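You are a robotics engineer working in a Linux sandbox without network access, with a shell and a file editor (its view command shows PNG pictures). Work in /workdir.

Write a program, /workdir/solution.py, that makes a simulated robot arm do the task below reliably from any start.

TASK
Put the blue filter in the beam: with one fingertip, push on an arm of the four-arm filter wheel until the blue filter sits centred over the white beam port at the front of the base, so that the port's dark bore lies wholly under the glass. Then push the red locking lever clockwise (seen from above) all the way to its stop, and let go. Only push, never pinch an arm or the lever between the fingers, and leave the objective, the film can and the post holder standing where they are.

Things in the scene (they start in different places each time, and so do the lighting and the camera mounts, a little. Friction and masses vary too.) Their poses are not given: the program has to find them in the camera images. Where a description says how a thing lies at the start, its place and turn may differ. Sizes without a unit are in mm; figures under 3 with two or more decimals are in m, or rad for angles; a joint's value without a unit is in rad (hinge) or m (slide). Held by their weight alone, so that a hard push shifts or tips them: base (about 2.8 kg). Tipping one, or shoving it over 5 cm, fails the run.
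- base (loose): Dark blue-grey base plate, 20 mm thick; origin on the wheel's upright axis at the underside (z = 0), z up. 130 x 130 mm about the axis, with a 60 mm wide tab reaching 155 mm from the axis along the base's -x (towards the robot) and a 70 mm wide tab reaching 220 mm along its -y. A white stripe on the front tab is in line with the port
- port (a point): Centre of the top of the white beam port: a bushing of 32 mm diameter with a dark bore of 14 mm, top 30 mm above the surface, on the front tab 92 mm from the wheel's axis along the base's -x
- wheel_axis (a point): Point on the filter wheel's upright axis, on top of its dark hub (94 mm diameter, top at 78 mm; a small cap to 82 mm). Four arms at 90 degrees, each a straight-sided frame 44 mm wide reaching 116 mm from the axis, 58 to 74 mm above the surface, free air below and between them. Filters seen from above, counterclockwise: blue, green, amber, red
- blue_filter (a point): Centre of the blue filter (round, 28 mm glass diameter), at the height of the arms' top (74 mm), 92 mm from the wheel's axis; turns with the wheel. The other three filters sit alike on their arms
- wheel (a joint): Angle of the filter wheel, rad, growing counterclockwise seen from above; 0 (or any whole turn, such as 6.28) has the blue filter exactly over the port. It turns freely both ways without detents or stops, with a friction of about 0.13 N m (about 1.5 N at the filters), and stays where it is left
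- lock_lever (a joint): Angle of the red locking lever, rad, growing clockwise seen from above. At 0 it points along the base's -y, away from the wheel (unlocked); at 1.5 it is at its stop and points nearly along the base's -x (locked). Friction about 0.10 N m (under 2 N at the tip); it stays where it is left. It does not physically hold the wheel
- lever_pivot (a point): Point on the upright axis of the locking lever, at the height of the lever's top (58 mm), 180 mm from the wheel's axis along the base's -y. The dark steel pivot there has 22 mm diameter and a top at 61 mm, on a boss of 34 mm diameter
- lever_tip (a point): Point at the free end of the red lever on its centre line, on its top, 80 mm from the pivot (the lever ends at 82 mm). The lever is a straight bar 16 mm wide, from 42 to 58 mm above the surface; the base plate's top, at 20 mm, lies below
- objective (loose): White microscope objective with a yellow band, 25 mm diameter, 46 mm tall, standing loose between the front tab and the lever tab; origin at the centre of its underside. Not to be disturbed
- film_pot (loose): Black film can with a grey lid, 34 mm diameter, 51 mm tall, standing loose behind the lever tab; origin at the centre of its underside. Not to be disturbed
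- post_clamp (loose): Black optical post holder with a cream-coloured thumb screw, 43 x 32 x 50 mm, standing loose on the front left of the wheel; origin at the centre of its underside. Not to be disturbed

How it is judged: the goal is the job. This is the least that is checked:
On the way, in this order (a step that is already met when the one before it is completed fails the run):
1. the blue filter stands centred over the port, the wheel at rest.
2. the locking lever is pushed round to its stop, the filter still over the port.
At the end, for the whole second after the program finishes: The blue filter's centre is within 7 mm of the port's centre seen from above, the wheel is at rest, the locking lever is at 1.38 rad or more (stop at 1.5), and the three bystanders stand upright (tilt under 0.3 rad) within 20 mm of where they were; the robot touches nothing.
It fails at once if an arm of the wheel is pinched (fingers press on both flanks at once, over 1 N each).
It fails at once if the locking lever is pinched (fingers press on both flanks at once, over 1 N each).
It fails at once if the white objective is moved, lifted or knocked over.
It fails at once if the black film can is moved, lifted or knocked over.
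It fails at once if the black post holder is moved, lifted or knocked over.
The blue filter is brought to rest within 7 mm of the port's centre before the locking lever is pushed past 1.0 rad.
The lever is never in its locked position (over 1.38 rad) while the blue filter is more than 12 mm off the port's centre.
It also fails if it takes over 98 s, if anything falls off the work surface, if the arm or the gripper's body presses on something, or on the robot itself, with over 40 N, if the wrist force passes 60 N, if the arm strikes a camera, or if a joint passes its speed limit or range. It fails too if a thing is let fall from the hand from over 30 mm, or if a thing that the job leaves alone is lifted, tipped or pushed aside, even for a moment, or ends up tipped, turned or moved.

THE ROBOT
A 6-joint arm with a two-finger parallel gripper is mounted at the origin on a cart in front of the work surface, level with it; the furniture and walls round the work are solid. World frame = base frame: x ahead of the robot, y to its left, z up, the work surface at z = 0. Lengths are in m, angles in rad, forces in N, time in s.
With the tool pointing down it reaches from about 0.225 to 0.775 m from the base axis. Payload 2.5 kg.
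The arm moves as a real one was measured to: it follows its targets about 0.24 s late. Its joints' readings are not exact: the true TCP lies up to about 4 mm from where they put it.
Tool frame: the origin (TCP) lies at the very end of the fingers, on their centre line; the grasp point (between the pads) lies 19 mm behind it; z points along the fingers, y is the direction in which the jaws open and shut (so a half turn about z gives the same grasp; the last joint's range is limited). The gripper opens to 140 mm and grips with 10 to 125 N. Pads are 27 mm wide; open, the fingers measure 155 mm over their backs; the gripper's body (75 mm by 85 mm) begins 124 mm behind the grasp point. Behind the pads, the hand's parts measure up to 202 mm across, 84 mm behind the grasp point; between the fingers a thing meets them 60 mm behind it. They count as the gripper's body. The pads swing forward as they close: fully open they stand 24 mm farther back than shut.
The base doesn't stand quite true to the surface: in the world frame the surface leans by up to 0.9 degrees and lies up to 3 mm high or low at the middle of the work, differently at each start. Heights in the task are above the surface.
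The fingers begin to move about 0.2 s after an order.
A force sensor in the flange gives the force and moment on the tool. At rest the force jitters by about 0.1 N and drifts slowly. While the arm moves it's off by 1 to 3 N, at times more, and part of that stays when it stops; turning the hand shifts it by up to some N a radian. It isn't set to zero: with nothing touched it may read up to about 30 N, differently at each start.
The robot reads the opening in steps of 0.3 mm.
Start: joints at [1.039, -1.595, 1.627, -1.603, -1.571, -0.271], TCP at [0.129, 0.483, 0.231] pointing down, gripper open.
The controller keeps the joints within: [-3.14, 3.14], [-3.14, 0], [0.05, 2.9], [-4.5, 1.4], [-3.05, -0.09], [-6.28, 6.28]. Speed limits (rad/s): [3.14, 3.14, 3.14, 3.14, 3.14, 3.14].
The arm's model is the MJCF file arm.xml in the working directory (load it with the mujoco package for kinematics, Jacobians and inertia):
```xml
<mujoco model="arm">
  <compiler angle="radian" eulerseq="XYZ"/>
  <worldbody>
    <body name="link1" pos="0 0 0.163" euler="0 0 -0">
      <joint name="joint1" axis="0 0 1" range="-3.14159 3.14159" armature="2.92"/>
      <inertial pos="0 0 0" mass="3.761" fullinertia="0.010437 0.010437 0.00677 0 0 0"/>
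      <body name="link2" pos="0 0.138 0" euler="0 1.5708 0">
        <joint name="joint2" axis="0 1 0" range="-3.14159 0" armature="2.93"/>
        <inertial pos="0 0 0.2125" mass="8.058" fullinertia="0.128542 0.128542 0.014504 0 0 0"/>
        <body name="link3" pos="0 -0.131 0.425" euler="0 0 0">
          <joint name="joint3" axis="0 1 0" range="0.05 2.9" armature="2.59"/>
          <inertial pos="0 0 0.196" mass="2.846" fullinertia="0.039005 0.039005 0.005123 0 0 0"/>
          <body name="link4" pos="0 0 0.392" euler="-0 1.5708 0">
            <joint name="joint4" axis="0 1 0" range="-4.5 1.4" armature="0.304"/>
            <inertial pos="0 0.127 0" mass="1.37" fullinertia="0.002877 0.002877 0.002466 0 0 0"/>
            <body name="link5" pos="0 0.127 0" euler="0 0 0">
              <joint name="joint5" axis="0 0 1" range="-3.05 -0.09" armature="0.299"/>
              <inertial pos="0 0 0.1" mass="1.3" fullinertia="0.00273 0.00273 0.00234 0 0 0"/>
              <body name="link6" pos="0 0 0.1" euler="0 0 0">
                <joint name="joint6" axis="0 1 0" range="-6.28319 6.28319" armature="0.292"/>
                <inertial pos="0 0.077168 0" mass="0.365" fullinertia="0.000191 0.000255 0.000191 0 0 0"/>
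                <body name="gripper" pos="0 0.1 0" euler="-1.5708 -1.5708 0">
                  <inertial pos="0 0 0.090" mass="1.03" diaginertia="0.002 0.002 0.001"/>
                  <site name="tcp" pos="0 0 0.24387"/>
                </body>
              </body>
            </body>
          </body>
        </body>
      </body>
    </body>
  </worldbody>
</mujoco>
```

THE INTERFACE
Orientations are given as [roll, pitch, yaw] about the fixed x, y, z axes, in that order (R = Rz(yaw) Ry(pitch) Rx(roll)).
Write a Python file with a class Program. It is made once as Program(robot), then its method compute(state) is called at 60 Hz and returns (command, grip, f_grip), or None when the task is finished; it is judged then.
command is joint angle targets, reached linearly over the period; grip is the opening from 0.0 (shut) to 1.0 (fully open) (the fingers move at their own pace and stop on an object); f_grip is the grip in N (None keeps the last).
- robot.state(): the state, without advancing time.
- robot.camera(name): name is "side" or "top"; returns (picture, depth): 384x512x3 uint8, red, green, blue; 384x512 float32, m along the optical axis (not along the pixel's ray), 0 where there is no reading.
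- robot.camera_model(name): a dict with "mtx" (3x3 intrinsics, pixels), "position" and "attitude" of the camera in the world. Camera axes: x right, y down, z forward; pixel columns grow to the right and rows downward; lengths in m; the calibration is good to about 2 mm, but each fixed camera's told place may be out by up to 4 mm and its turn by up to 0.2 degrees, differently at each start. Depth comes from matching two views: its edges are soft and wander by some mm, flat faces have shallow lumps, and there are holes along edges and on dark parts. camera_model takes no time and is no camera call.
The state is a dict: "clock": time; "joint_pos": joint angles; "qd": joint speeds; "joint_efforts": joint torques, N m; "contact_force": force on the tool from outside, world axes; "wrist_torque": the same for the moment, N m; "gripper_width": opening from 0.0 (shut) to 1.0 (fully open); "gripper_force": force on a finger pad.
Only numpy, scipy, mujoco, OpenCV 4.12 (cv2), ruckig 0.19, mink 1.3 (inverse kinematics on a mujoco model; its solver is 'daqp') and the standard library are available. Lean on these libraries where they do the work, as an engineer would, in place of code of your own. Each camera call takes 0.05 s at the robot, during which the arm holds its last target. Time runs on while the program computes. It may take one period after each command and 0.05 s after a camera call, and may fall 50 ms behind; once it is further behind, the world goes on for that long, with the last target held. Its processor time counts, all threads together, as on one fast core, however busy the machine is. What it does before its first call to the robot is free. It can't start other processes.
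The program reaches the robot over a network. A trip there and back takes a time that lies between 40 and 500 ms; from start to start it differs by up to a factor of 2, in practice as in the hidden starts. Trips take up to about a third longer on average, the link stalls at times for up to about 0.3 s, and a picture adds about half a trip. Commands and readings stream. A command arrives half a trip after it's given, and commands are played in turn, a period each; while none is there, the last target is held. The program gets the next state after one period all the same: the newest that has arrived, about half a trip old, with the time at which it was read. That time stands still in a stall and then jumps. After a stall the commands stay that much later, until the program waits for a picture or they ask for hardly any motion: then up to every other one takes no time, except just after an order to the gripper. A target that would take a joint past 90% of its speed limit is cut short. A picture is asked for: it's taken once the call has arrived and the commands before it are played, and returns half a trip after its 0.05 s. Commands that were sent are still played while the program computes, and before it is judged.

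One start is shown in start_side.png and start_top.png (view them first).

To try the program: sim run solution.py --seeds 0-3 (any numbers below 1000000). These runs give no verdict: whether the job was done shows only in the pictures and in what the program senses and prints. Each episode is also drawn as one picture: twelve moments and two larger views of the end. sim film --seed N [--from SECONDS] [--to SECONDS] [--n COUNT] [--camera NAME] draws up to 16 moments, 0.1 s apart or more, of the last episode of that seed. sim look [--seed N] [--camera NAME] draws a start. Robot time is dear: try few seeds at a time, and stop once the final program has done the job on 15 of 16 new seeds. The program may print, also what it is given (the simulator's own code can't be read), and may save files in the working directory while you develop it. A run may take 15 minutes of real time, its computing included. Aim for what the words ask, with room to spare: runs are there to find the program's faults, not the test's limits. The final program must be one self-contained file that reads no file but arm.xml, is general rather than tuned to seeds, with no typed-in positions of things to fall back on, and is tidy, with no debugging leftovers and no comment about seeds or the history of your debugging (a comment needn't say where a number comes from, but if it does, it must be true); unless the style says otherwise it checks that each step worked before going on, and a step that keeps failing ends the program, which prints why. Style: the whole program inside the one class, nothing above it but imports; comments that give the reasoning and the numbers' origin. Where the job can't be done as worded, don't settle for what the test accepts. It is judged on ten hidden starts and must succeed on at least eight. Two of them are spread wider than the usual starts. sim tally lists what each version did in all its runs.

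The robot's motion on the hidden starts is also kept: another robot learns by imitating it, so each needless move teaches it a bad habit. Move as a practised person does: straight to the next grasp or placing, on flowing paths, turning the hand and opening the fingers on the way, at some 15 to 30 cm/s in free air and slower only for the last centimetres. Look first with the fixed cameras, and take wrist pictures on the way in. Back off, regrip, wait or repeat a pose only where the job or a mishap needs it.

View /workdir/start_side.png

View /workdir/start_top.png

```bash
cd /workdir; ls -la; cat arm.xml; sim --help; nproc; python -V
```

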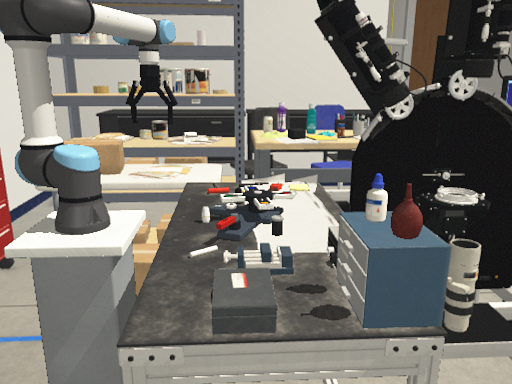

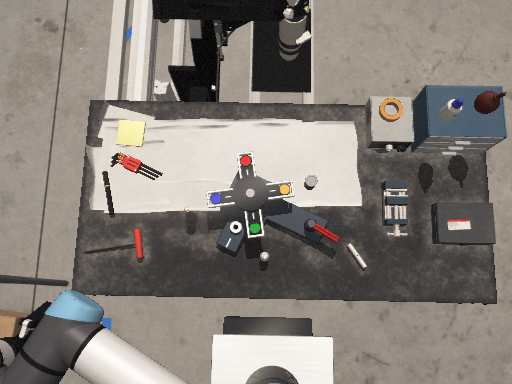

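```text
total 624
drwxr-xr-x  3 agent agent   4096 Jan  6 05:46 .
drwxr-xr-x 23 root  root    4096 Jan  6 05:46 ..
-rw-r--r--  1 agent agent   1910 Jan  1  1970 arm.xml
drwxr-xr-x  2 agent agent   4096 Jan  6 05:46 pics
-rw-r--r--  1 agent agent 307986 Jan  1  1970 start_side.png
-rw-r--r--  1 agent agent 310564 Jan  1  1970 start_top.png
<mujoco model="arm">
  <compiler angle="radian" eulerseq="XYZ"/>
  <worldbody>
    <body name="link1" pos="0 0 0.163" euler="0 0 -0">
      <joint name="joint1" axis="0 0 1" range="-3.14159 3.14159" armature="2.92"/>
      <inertial pos="0 0 0" mass="3.761" fullinertia="0.010437 0.010437 0.00677 0 0 0"/>
      <body name="link2" pos="0 0.138 0" euler="0 1.5708 0">
        <joint name="joint2" axis="0 1 0" range="-3.14159 0" armature="2.93"/>
        <inertial pos="0 0 0.2125" mass="8.058" fullinertia="0.128542 0.128542 0.014504 0 0 0"/>
        <body name="link3" pos="0 -0.131 0.425" euler="0 0 0">
          <joint name="joint3" axis="0 1 0" range="0.05 2.9" armature="2.59"/>
          <inertial pos="0 0 0.196" mass="2.846" fullinertia="0.039005 0.039005 0.005123 0 0 0"/>
          <body name="link4" pos="0 0 0.392" euler="-0 1.5708 0">
            <joint name="joint4" axis="0 1 0" range="-4.5 1.4" armature="0.304"/>
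            <inertial pos="0 0.127 0" mass="1.37" fullinertia="0.002877 0.002877 0.002466 0 0 0"/>
            <body name="link5" pos="0 0.127 0" euler="0 0 0">
              <joint name="joint5" axis="0 0 1" range="-3.05 -0.09" armature="0.299"/>
              <inertial pos="0 0 0.1" mass="1.3" fullinertia="0.00273 0.00273 0.00234 0 0 0"/>
              <body name="link6" pos="0 0 0.1" euler="0 0 0">
                <joint name="joint6" axis="0 1 0" range="-6.28319 6.28319" armature="0.292"/>
                <inertial pos="0 0.077168 0" mass="0.365" fullinertia="0.000191 0.000255 0.000191 0 0 0"/>
                <body name="gripper" pos="0 0.1 0" euler="-1.5708 -1.5708 0">
                  <inertial pos="0 0 0.090" mass="1.03" diaginertia="0.002 0.002 0.001"/>
                  <site name="tcp" pos="0 0 0.24387"/>
                </body>
              </body>
            </body>
          </body>
        </body>
      </body>
    </body>
  </worldbody>
</mujoco>usage: sim [-h] {run,look,film,tally} ...

positional arguments:
  {run,look,film,tally}

options:
  -h, --help            show this help message and exit
4
Python 3.13.15
```

```bash
cd /workdir; sim run --help; sim look --help; sim film --help; sim tally; ls pics; python -c "
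import cv2
a=cv2.imread('start_top.png');cv2.imwrite('/tmp/a.png',cv2.resize(a[130:290,170:380],None,fx=5,fy=5,interpolation=cv2.INTER_CUBIC))"; pip list 2>/dev/null
```

View /tmp/a.png

```text
usage: sim run [-h] [--seeds SEEDS] [--film] program

positional arguments:
  program

options:
  -h, --help     show this help message and exit
  --seeds SEEDS
  --film
usage: sim look [-h] [--seed SEED] [--camera CAMERA]

options:
  -h, --help       show this help message and exit
  --seed SEED
  --camera CAMERA
usage: sim film [-h] [--seed SEED] [--from START] [--to STOP] [--n N]
                [--camera CAMERA]

options:
  -h, --help       show this help message and exit
  --seed SEED
  --from START
  --to STOP
  --n N
  --camera CAMERA
no runs yet
```

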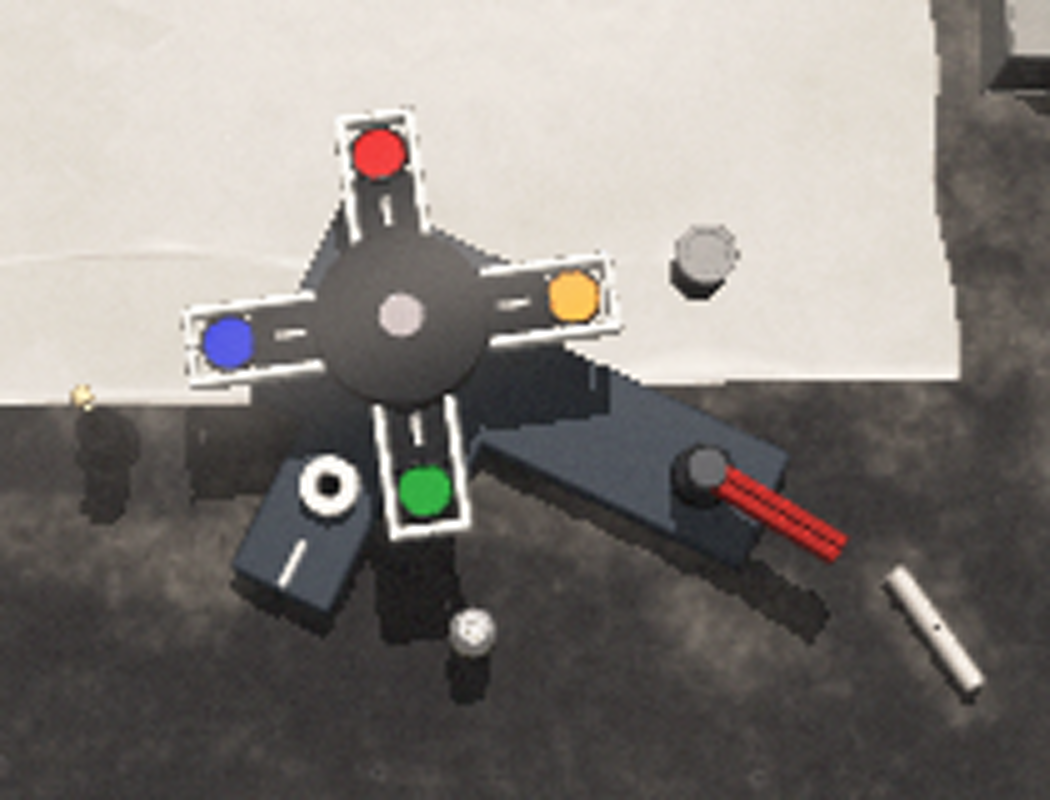

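```bash
cd /workdir; for s in 0 1 2 3 4 5 6 7 8 9 10 11; do sim look --seed $s --camera top; done; ls pics
```

```text
picture: /workdir/pics/look_1.png
picture: /workdir/pics/look_2.png
picture: /workdir/pics/look_3.png
picture: /workdir/pics/look_4.png
picture: /workdir/pics/look_5.png
picture: /workdir/pics/look_6.png
picture: /workdir/pics/look_7.png
picture: /workdir/pics/look_8.png
picture: /workdir/pics/look_9.png
picture: /workdir/pics/look_10.png
picture: /workdir/pics/look_11.png
picture: /workdir/pics/look_12.png
look_1.png
look_10.png
look_11.png
look_12.png
look_2.png
look_3.png
look_4.png
look_5.png
look_6.png
look_7.png
look_8.png
look_9.png
```

```bash
cd /workdir; python -c "
import cv2,numpy as np
I=[cv2.imread(f'pics/look_{i}.png') for i in range(1,13)];print(I[0].shape)
I=[cv2.resize(a[90:320,130:410],None,fx=1.7,fy=1.7,interpolation=cv2.INTER_CUBIC) for a in I]
cv2.imwrite('/tmp/a.png',np.vstack([np.hstack(I[i:i+4]) for i in (0,4,8)]))"
```

View /tmp/a.png

```text
(384, 512, 3)
```

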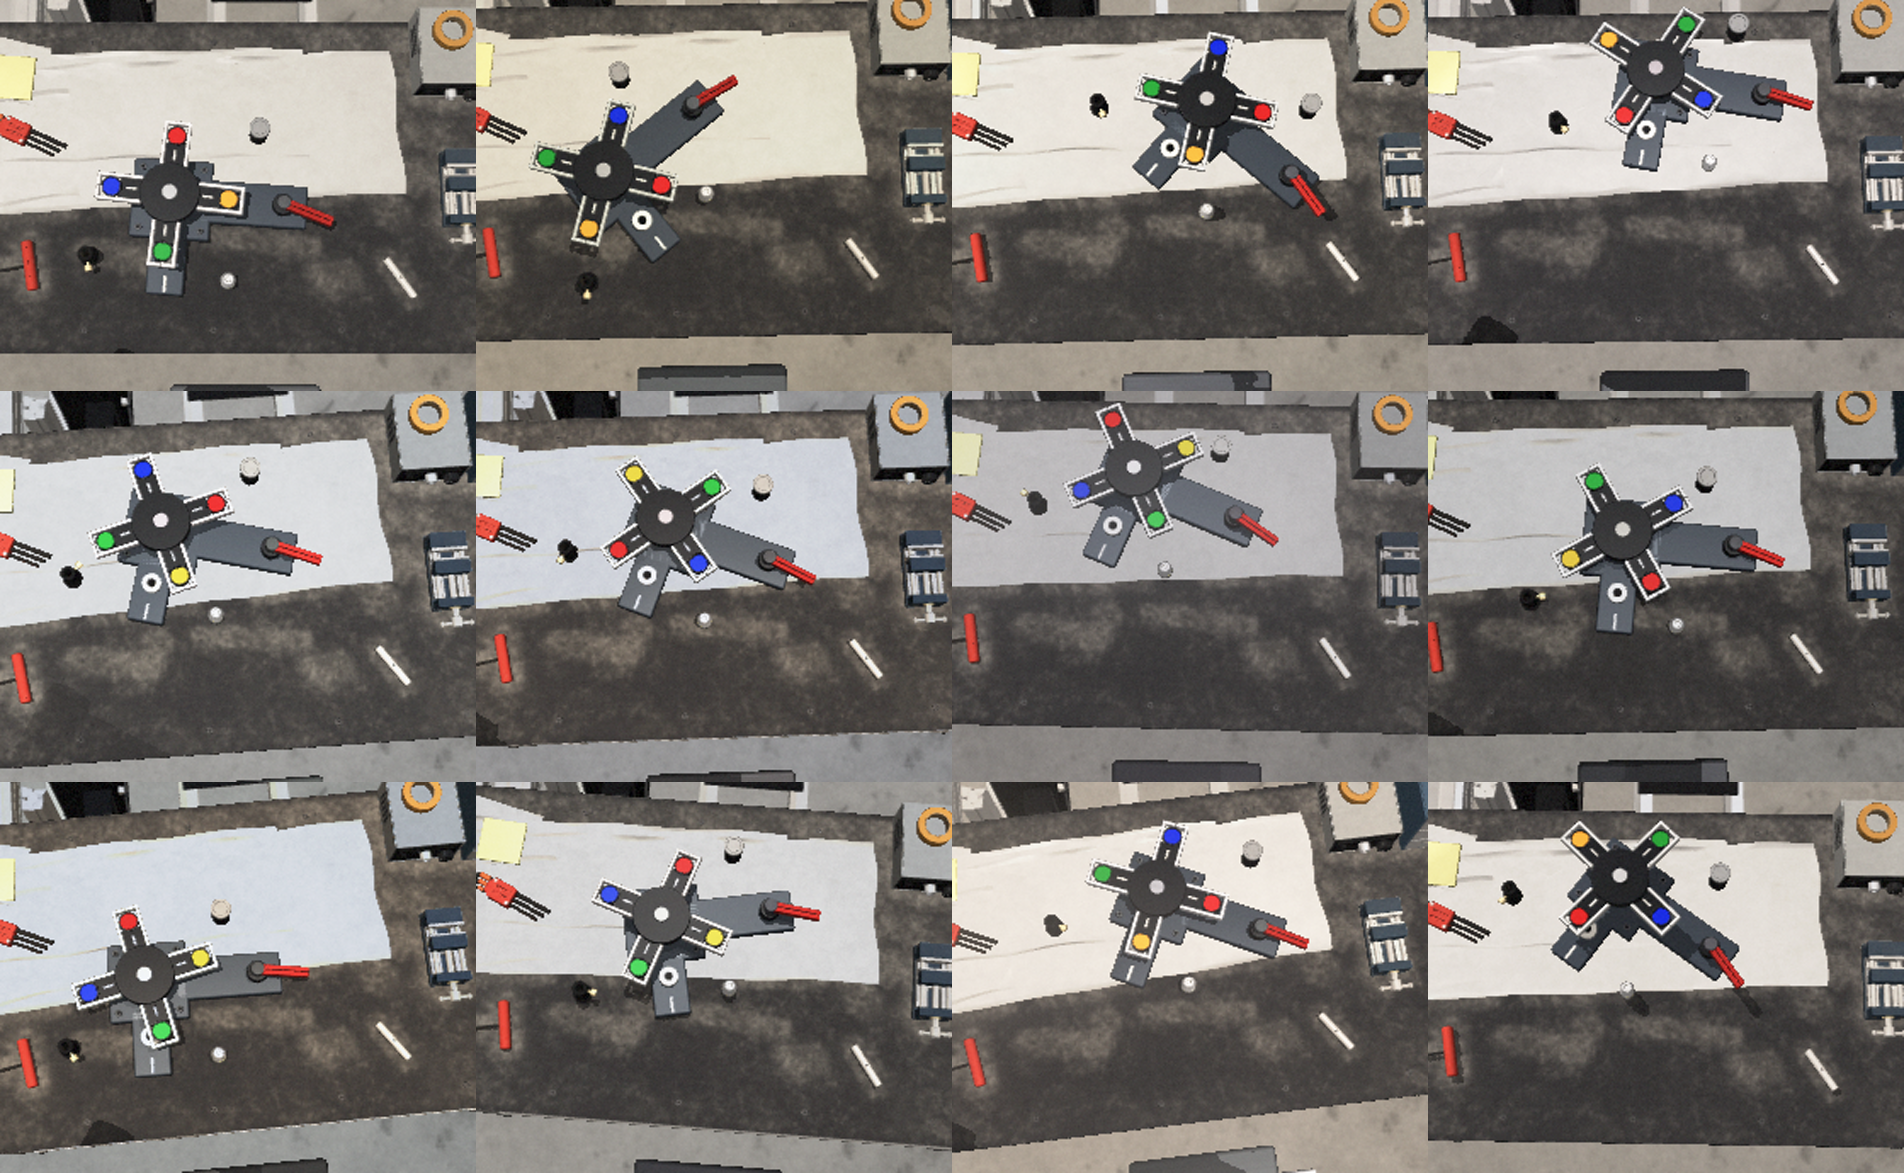

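```bash
cd /workdir; mkdir -p dev data; cat > dev/cap.py <<'E'
import numpy as np, pickle, time, os
class Program:
    def __init__(s, robot):
        s.r=robot; d={}
        d['s0']=robot.state()
        for n in ('top','side'):
            d[n]=robot.camera(n); d[n+'_m']=robot.camera_model(n)
            print(n, robot.state()['clock'])
        d['top2']=robot.camera('top')
        print(d['top_m'],d['side_m'],d['s0'])
        pickle.dump(d,open('data/cap_%d.pkl'%time.time_ns(),'wb'))
    def compute(s,st): return None
E
time sim run dev/cap.py --seeds 0-5; ls data
```

```text
seed 0: ran (1.92 s)
  peaks (forces smoothed over 0.04 s; joint_speed as a share of its limit): {'wrist_N': 0.02, 'joint_speed': 0.0}
  printed:
    top 0.1583
    side 0.375
    {'mtx': array([[493.5706708 ,   0.        , 256.58786195],
           [  0.        , 493.5706708 , 190.52654856],
           [  0.        ,   0.        ,   1.        ]]), 'position': array([0.25571559, 0.06181542, 1.36384295]), 'attitude': array([-2.93302408,  0.00711451, -1.57380282])} {'mtx': array([[429.40501996,   0.        , 260.22504141],
           [  0.        , 429.40501996, 193.87676428],
           [  0.        ,   0.        ,   1.        ]]), 'position': array([ 0.42099861, -1.22238124,  0.39443567]), 'attitude': array([-1.81180466,  0.02186015, -0.07658165])} {'clock': 0.0, 'joint_pos': array([ 1.038684, -1.594512,  1.627236, -1.603488, -1.5708  , -0.271344]), 'qd': array([ 0.00043604, -0.00036293, -0.00106915, -0.00028285, -0.0008734 ,
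            0.00010263]), 'joint_efforts': array([ 1.96559604e-02, -2.29751748e+01, -2.36757136e+01, -2.63206459e+00,
           -1.73278896e-02,  6.63090725e-03]), 'contact_force': array([  5.92996473,  10.91505638, -18.25195025]), 'wrist_torque': array([ 0.28587753, -0.35472105, -0.11833272]), 'gripper_force': 0.0, 'gripper_width': 0.9996428571428572}
seed 1: ran (1.79 s)
  peaks (forces smoothed over 0.04 s; joint_speed as a share of its limit): {'wrist_N': 0.02, 'joint_speed': 0.0}
  printed:
    top 0.1333
    side 0.2917
    {'mtx': array([[493.5706708 ,   0.        , 256.58786195],
           [  0.        , 493.5706708 , 190.52654856],
           [  0.        ,   0.        ,   1.        ]]), 'position': array([0.27449808, 0.06287261, 1.36109486]), 'attitude': array([-2.96969299, -0.00566408, -1.58980542])} {'mtx': array([[429.40501996,   0.        , 260.22504141],
           [  0.        , 429.40501996, 193.87676428],
           [  0.        ,   0.        ,   1.        ]]), 'position': array([ 0.44372358, -1.21349317,  0.42721282]), 'attitude': array([-1.85462474,  0.02277451, -0.06113865])} {'clock': 0.0, 'joint_pos': array([ 1.038708, -1.594488,  1.6272  , -1.603512, -1.5708  , -0.271296]), 'qd': array([-0.00033157, -0.00017258, -0.00075476, -0.00015055,  0.00105458,
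            0.00156469]), 'joint_efforts': array([-3.38934321e-01, -2.23919108e+01, -2.37034557e+01, -2.65632222e+00,
           -1.01946303e-02,  1.52942738e-02]), 'contact_force': array([  1.49217531, -10.74954061,  -4.71579094]), 'wrist_torque': array([-0.11417332,  0.03923609, -0.11185421]), 'gripper_force': 0.0, 'gripper_width': 0.9996428571428572}
seed 2: ran (1.8 s)
  peaks (forces smoothed over 0.04 s; joint_speed as a share of its limit): {'wrist_N': 0.02, 'joint_speed': 0.0}
  printed:
    top 0.125
    side 0.2917
    {'mtx': array([[493.5706708 ,   0.        , 256.58786195],
           [  0.        , 493.5706708 , 190.52654856],
           [  0.        ,   0.        ,   1.        ]]), 'position': array([0.23847686, 0.04078362, 1.38333277]), 'attitude': array([-2.93658452,  0.01768358, -1.59490719])} {'mtx': array([[429.40501996,   0.        , 260.22504141],
           [  0.        , 429.40501996, 193.87676428],
           [  0.        ,   0.        ,   1.        ]]), 'position': array([ 0.44185976, -1.22442496,  0.4059795 ]), 'attitude': array([-1.81009681,  0.01561445, -0.06822846])} {'clock': 0.0, 'joint_pos': array([ 1.038732, -1.594488,  1.627212, -1.6035  , -1.570812, -0.271272]), 'qd': array([-0.00040223, -0.00050216,  0.0010444 ,  0.00025293,  0.00095508,
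           -0.00086884]), 'joint_efforts': array([ 1.06445903e-01, -2.31498861e+01, -2.36662774e+01, -2.62542114e+00,
           -1.31655002e-02, -1.17738116e-02]), 'contact_force': array([ -0.44768039,  -3.81349803, -15.7548511 ]), 'wrist_torque': array([ 0.11529807,  0.22349293, -0.05612118]), 'gripper_force': 0.0, 'gripper_width': 0.9996428571428572}
seed 3: ran (1.82 s)
  peaks (forces smoothed over 0.04 s; joint_speed as a share of its limit): {'wrist_N': 0.02, 'joint_speed': 0.0}
  printed:
    top 0.125
    side 0.3
    {'mtx': array([[493.5706708 ,   0.        , 256.58786195],
           [  0.        , 493.5706708 , 190.52654856],
           [  0.        ,   0.        ,   1.        ]]), 'position': array([0.23711036, 0.04869091, 1.37366038]), 'attitude': array([-2.9355784 ,  0.0107877 , -1.58302886])} {'mtx': array([[429.40501996,   0.        , 260.22504141],
           [  0.        , 429.40501996, 193.87676428],
           [  0.        ,   0.        ,   1.        ]]), 'position': array([ 0.4144375 , -1.22525314,  0.40703712]), 'attitude': array([-1.83391611, -0.04153307, -0.07283025])} {'clock': 0.0, 'joint_pos': array([ 1.038708, -1.594488,  1.6272  , -1.6035  , -1.570764, -0.271296]), 'qd': array([-0.00050847,  0.00055282,  0.00022594,  0.00050792, -0.00030391,
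           -0.00042223]), 'joint_efforts': array([ 4.18810195e-01, -2.32140344e+01, -2.36672681e+01, -2.60539359e+00,
            2.09186427e-02, -2.32769784e-03]), 'contact_force': array([5.25652253, 0.21659637, 0.95523671]), 'wrist_torque': array([ 0.00289671, -0.06994963, -0.03222158]), 'gripper_force': 0.0, 'gripper_width': 0.9996428571428572}
seed 4: ran (1.77 s)
  peaks (forces smoothed over 0.04 s; joint_speed as a share of its limit): {'wrist_N': 0.02, 'joint_speed': 0.0}
  printed:
    top 0.1167
    side 0.275
    {'mtx': array([[493.5706708 ,   0.        , 256.58786195],
           [  0.        , 493.5706708 , 190.52654856],
           [  0.        ,   0.        ,   1.        ]]), 'position': array([0.27135608, 0.06384618, 1.36076331]), 'attitude': array([-2.93958384e+00,  2.46571519e-03, -1.64222215e+00])} {'mtx': array([[429.40501996,   0.        , 260.22504141],
           [  0.        , 429.40501996, 193.87676428],
           [  0.        ,   0.        ,   1.        ]]), 'position': array([ 0.43133256, -1.21074534,  0.43296681]), 'attitude': array([-1.83566695, -0.01385323, -0.07230148])} {'clock': 0.0, 'joint_pos': array([ 1.038708, -1.594488,  1.627212, -1.603476, -1.570788, -0.271296]), 'qd': array([-0.00013995,  0.00035036, -0.00041139, -0.00027882, -0.00017672,
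            0.0005194 ]), 'joint_efforts': array([-2.50625656e-01, -2.24310520e+01, -2.37171932e+01, -2.65215039e+00,
           -3.39197975e-02, -8.99440122e-03]), 'contact_force': array([-13.35190718,  -1.33298773,  -3.91444303]), 'wrist_torque': array([ 0.00372841,  0.41909687, -0.14146452]), 'gripper_force': 0.0, 'gripper_width': 0.9996428571428572}
seed 5: ran (1.77 s)
  peaks (forces smoothed over 0.04 s; joint_speed as a share of its limit): {'wrist_N': 0.03, 'joint_speed': 0.0}
  printed:
    top 0.125
    side 0.275
    {'mtx': array([[493.5706708 ,   0.        , 256.58786195],
           [  0.        , 493.5706708 , 190.52654856],
           [  0.        ,   0.        ,   1.        ]]), 'position': array([0.23357016, 0.04295378, 1.38416703]), 'attitude': array([-2.92690987,  0.01639941, -1.60615507])} {'mtx': array([[429.40501996,   0.        , 260.22504141],
           [  0.        , 429.40501996, 193.87676428],
           [  0.        ,   0.        ,   1.        ]]), 'position': array([ 0.45058848, -1.2290123 ,  0.39273521]), 'attitude': array([-1.81169253,  0.02095292, -0.04994049])} {'clock': 0.0, 'joint_pos': array([ 1.038708, -1.594512,  1.6272  , -1.603524, -1.570788, -0.271332]), 'qd': array([ 3.36765894e-04,  1.11831698e-03, -7.77703220e-05, -1.80884348e-03,
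            7.51173709e-04,  2.79851079e-04]), 'joint_efforts': array([ 3.07180387e-02, -2.32212619e+01, -2.36846453e+01, -2.61040896e+00,
           -3.91936712e-02,  7.67265714e-03]), 'contact_force': array([  2.29707398, -12.76528314,  -2.5685539 ]), 'wrist_torque': array([-0.75593907, -0.24260883,  0.52009981]), 'gripper_force': 0.0, 'gripper_width': 0.9996428571428572}
6 run
cap_1799214465968891236.pkl
cap_1799214466100893641.pkl
cap_1799214466103174815.pkl
cap_1799214466123187907.pkl
cap_1799214469854658783.pkl
cap_1799214470193999756.pkl

real	0m8.978s
user	0m0.025s
sys	0m0.007s
```

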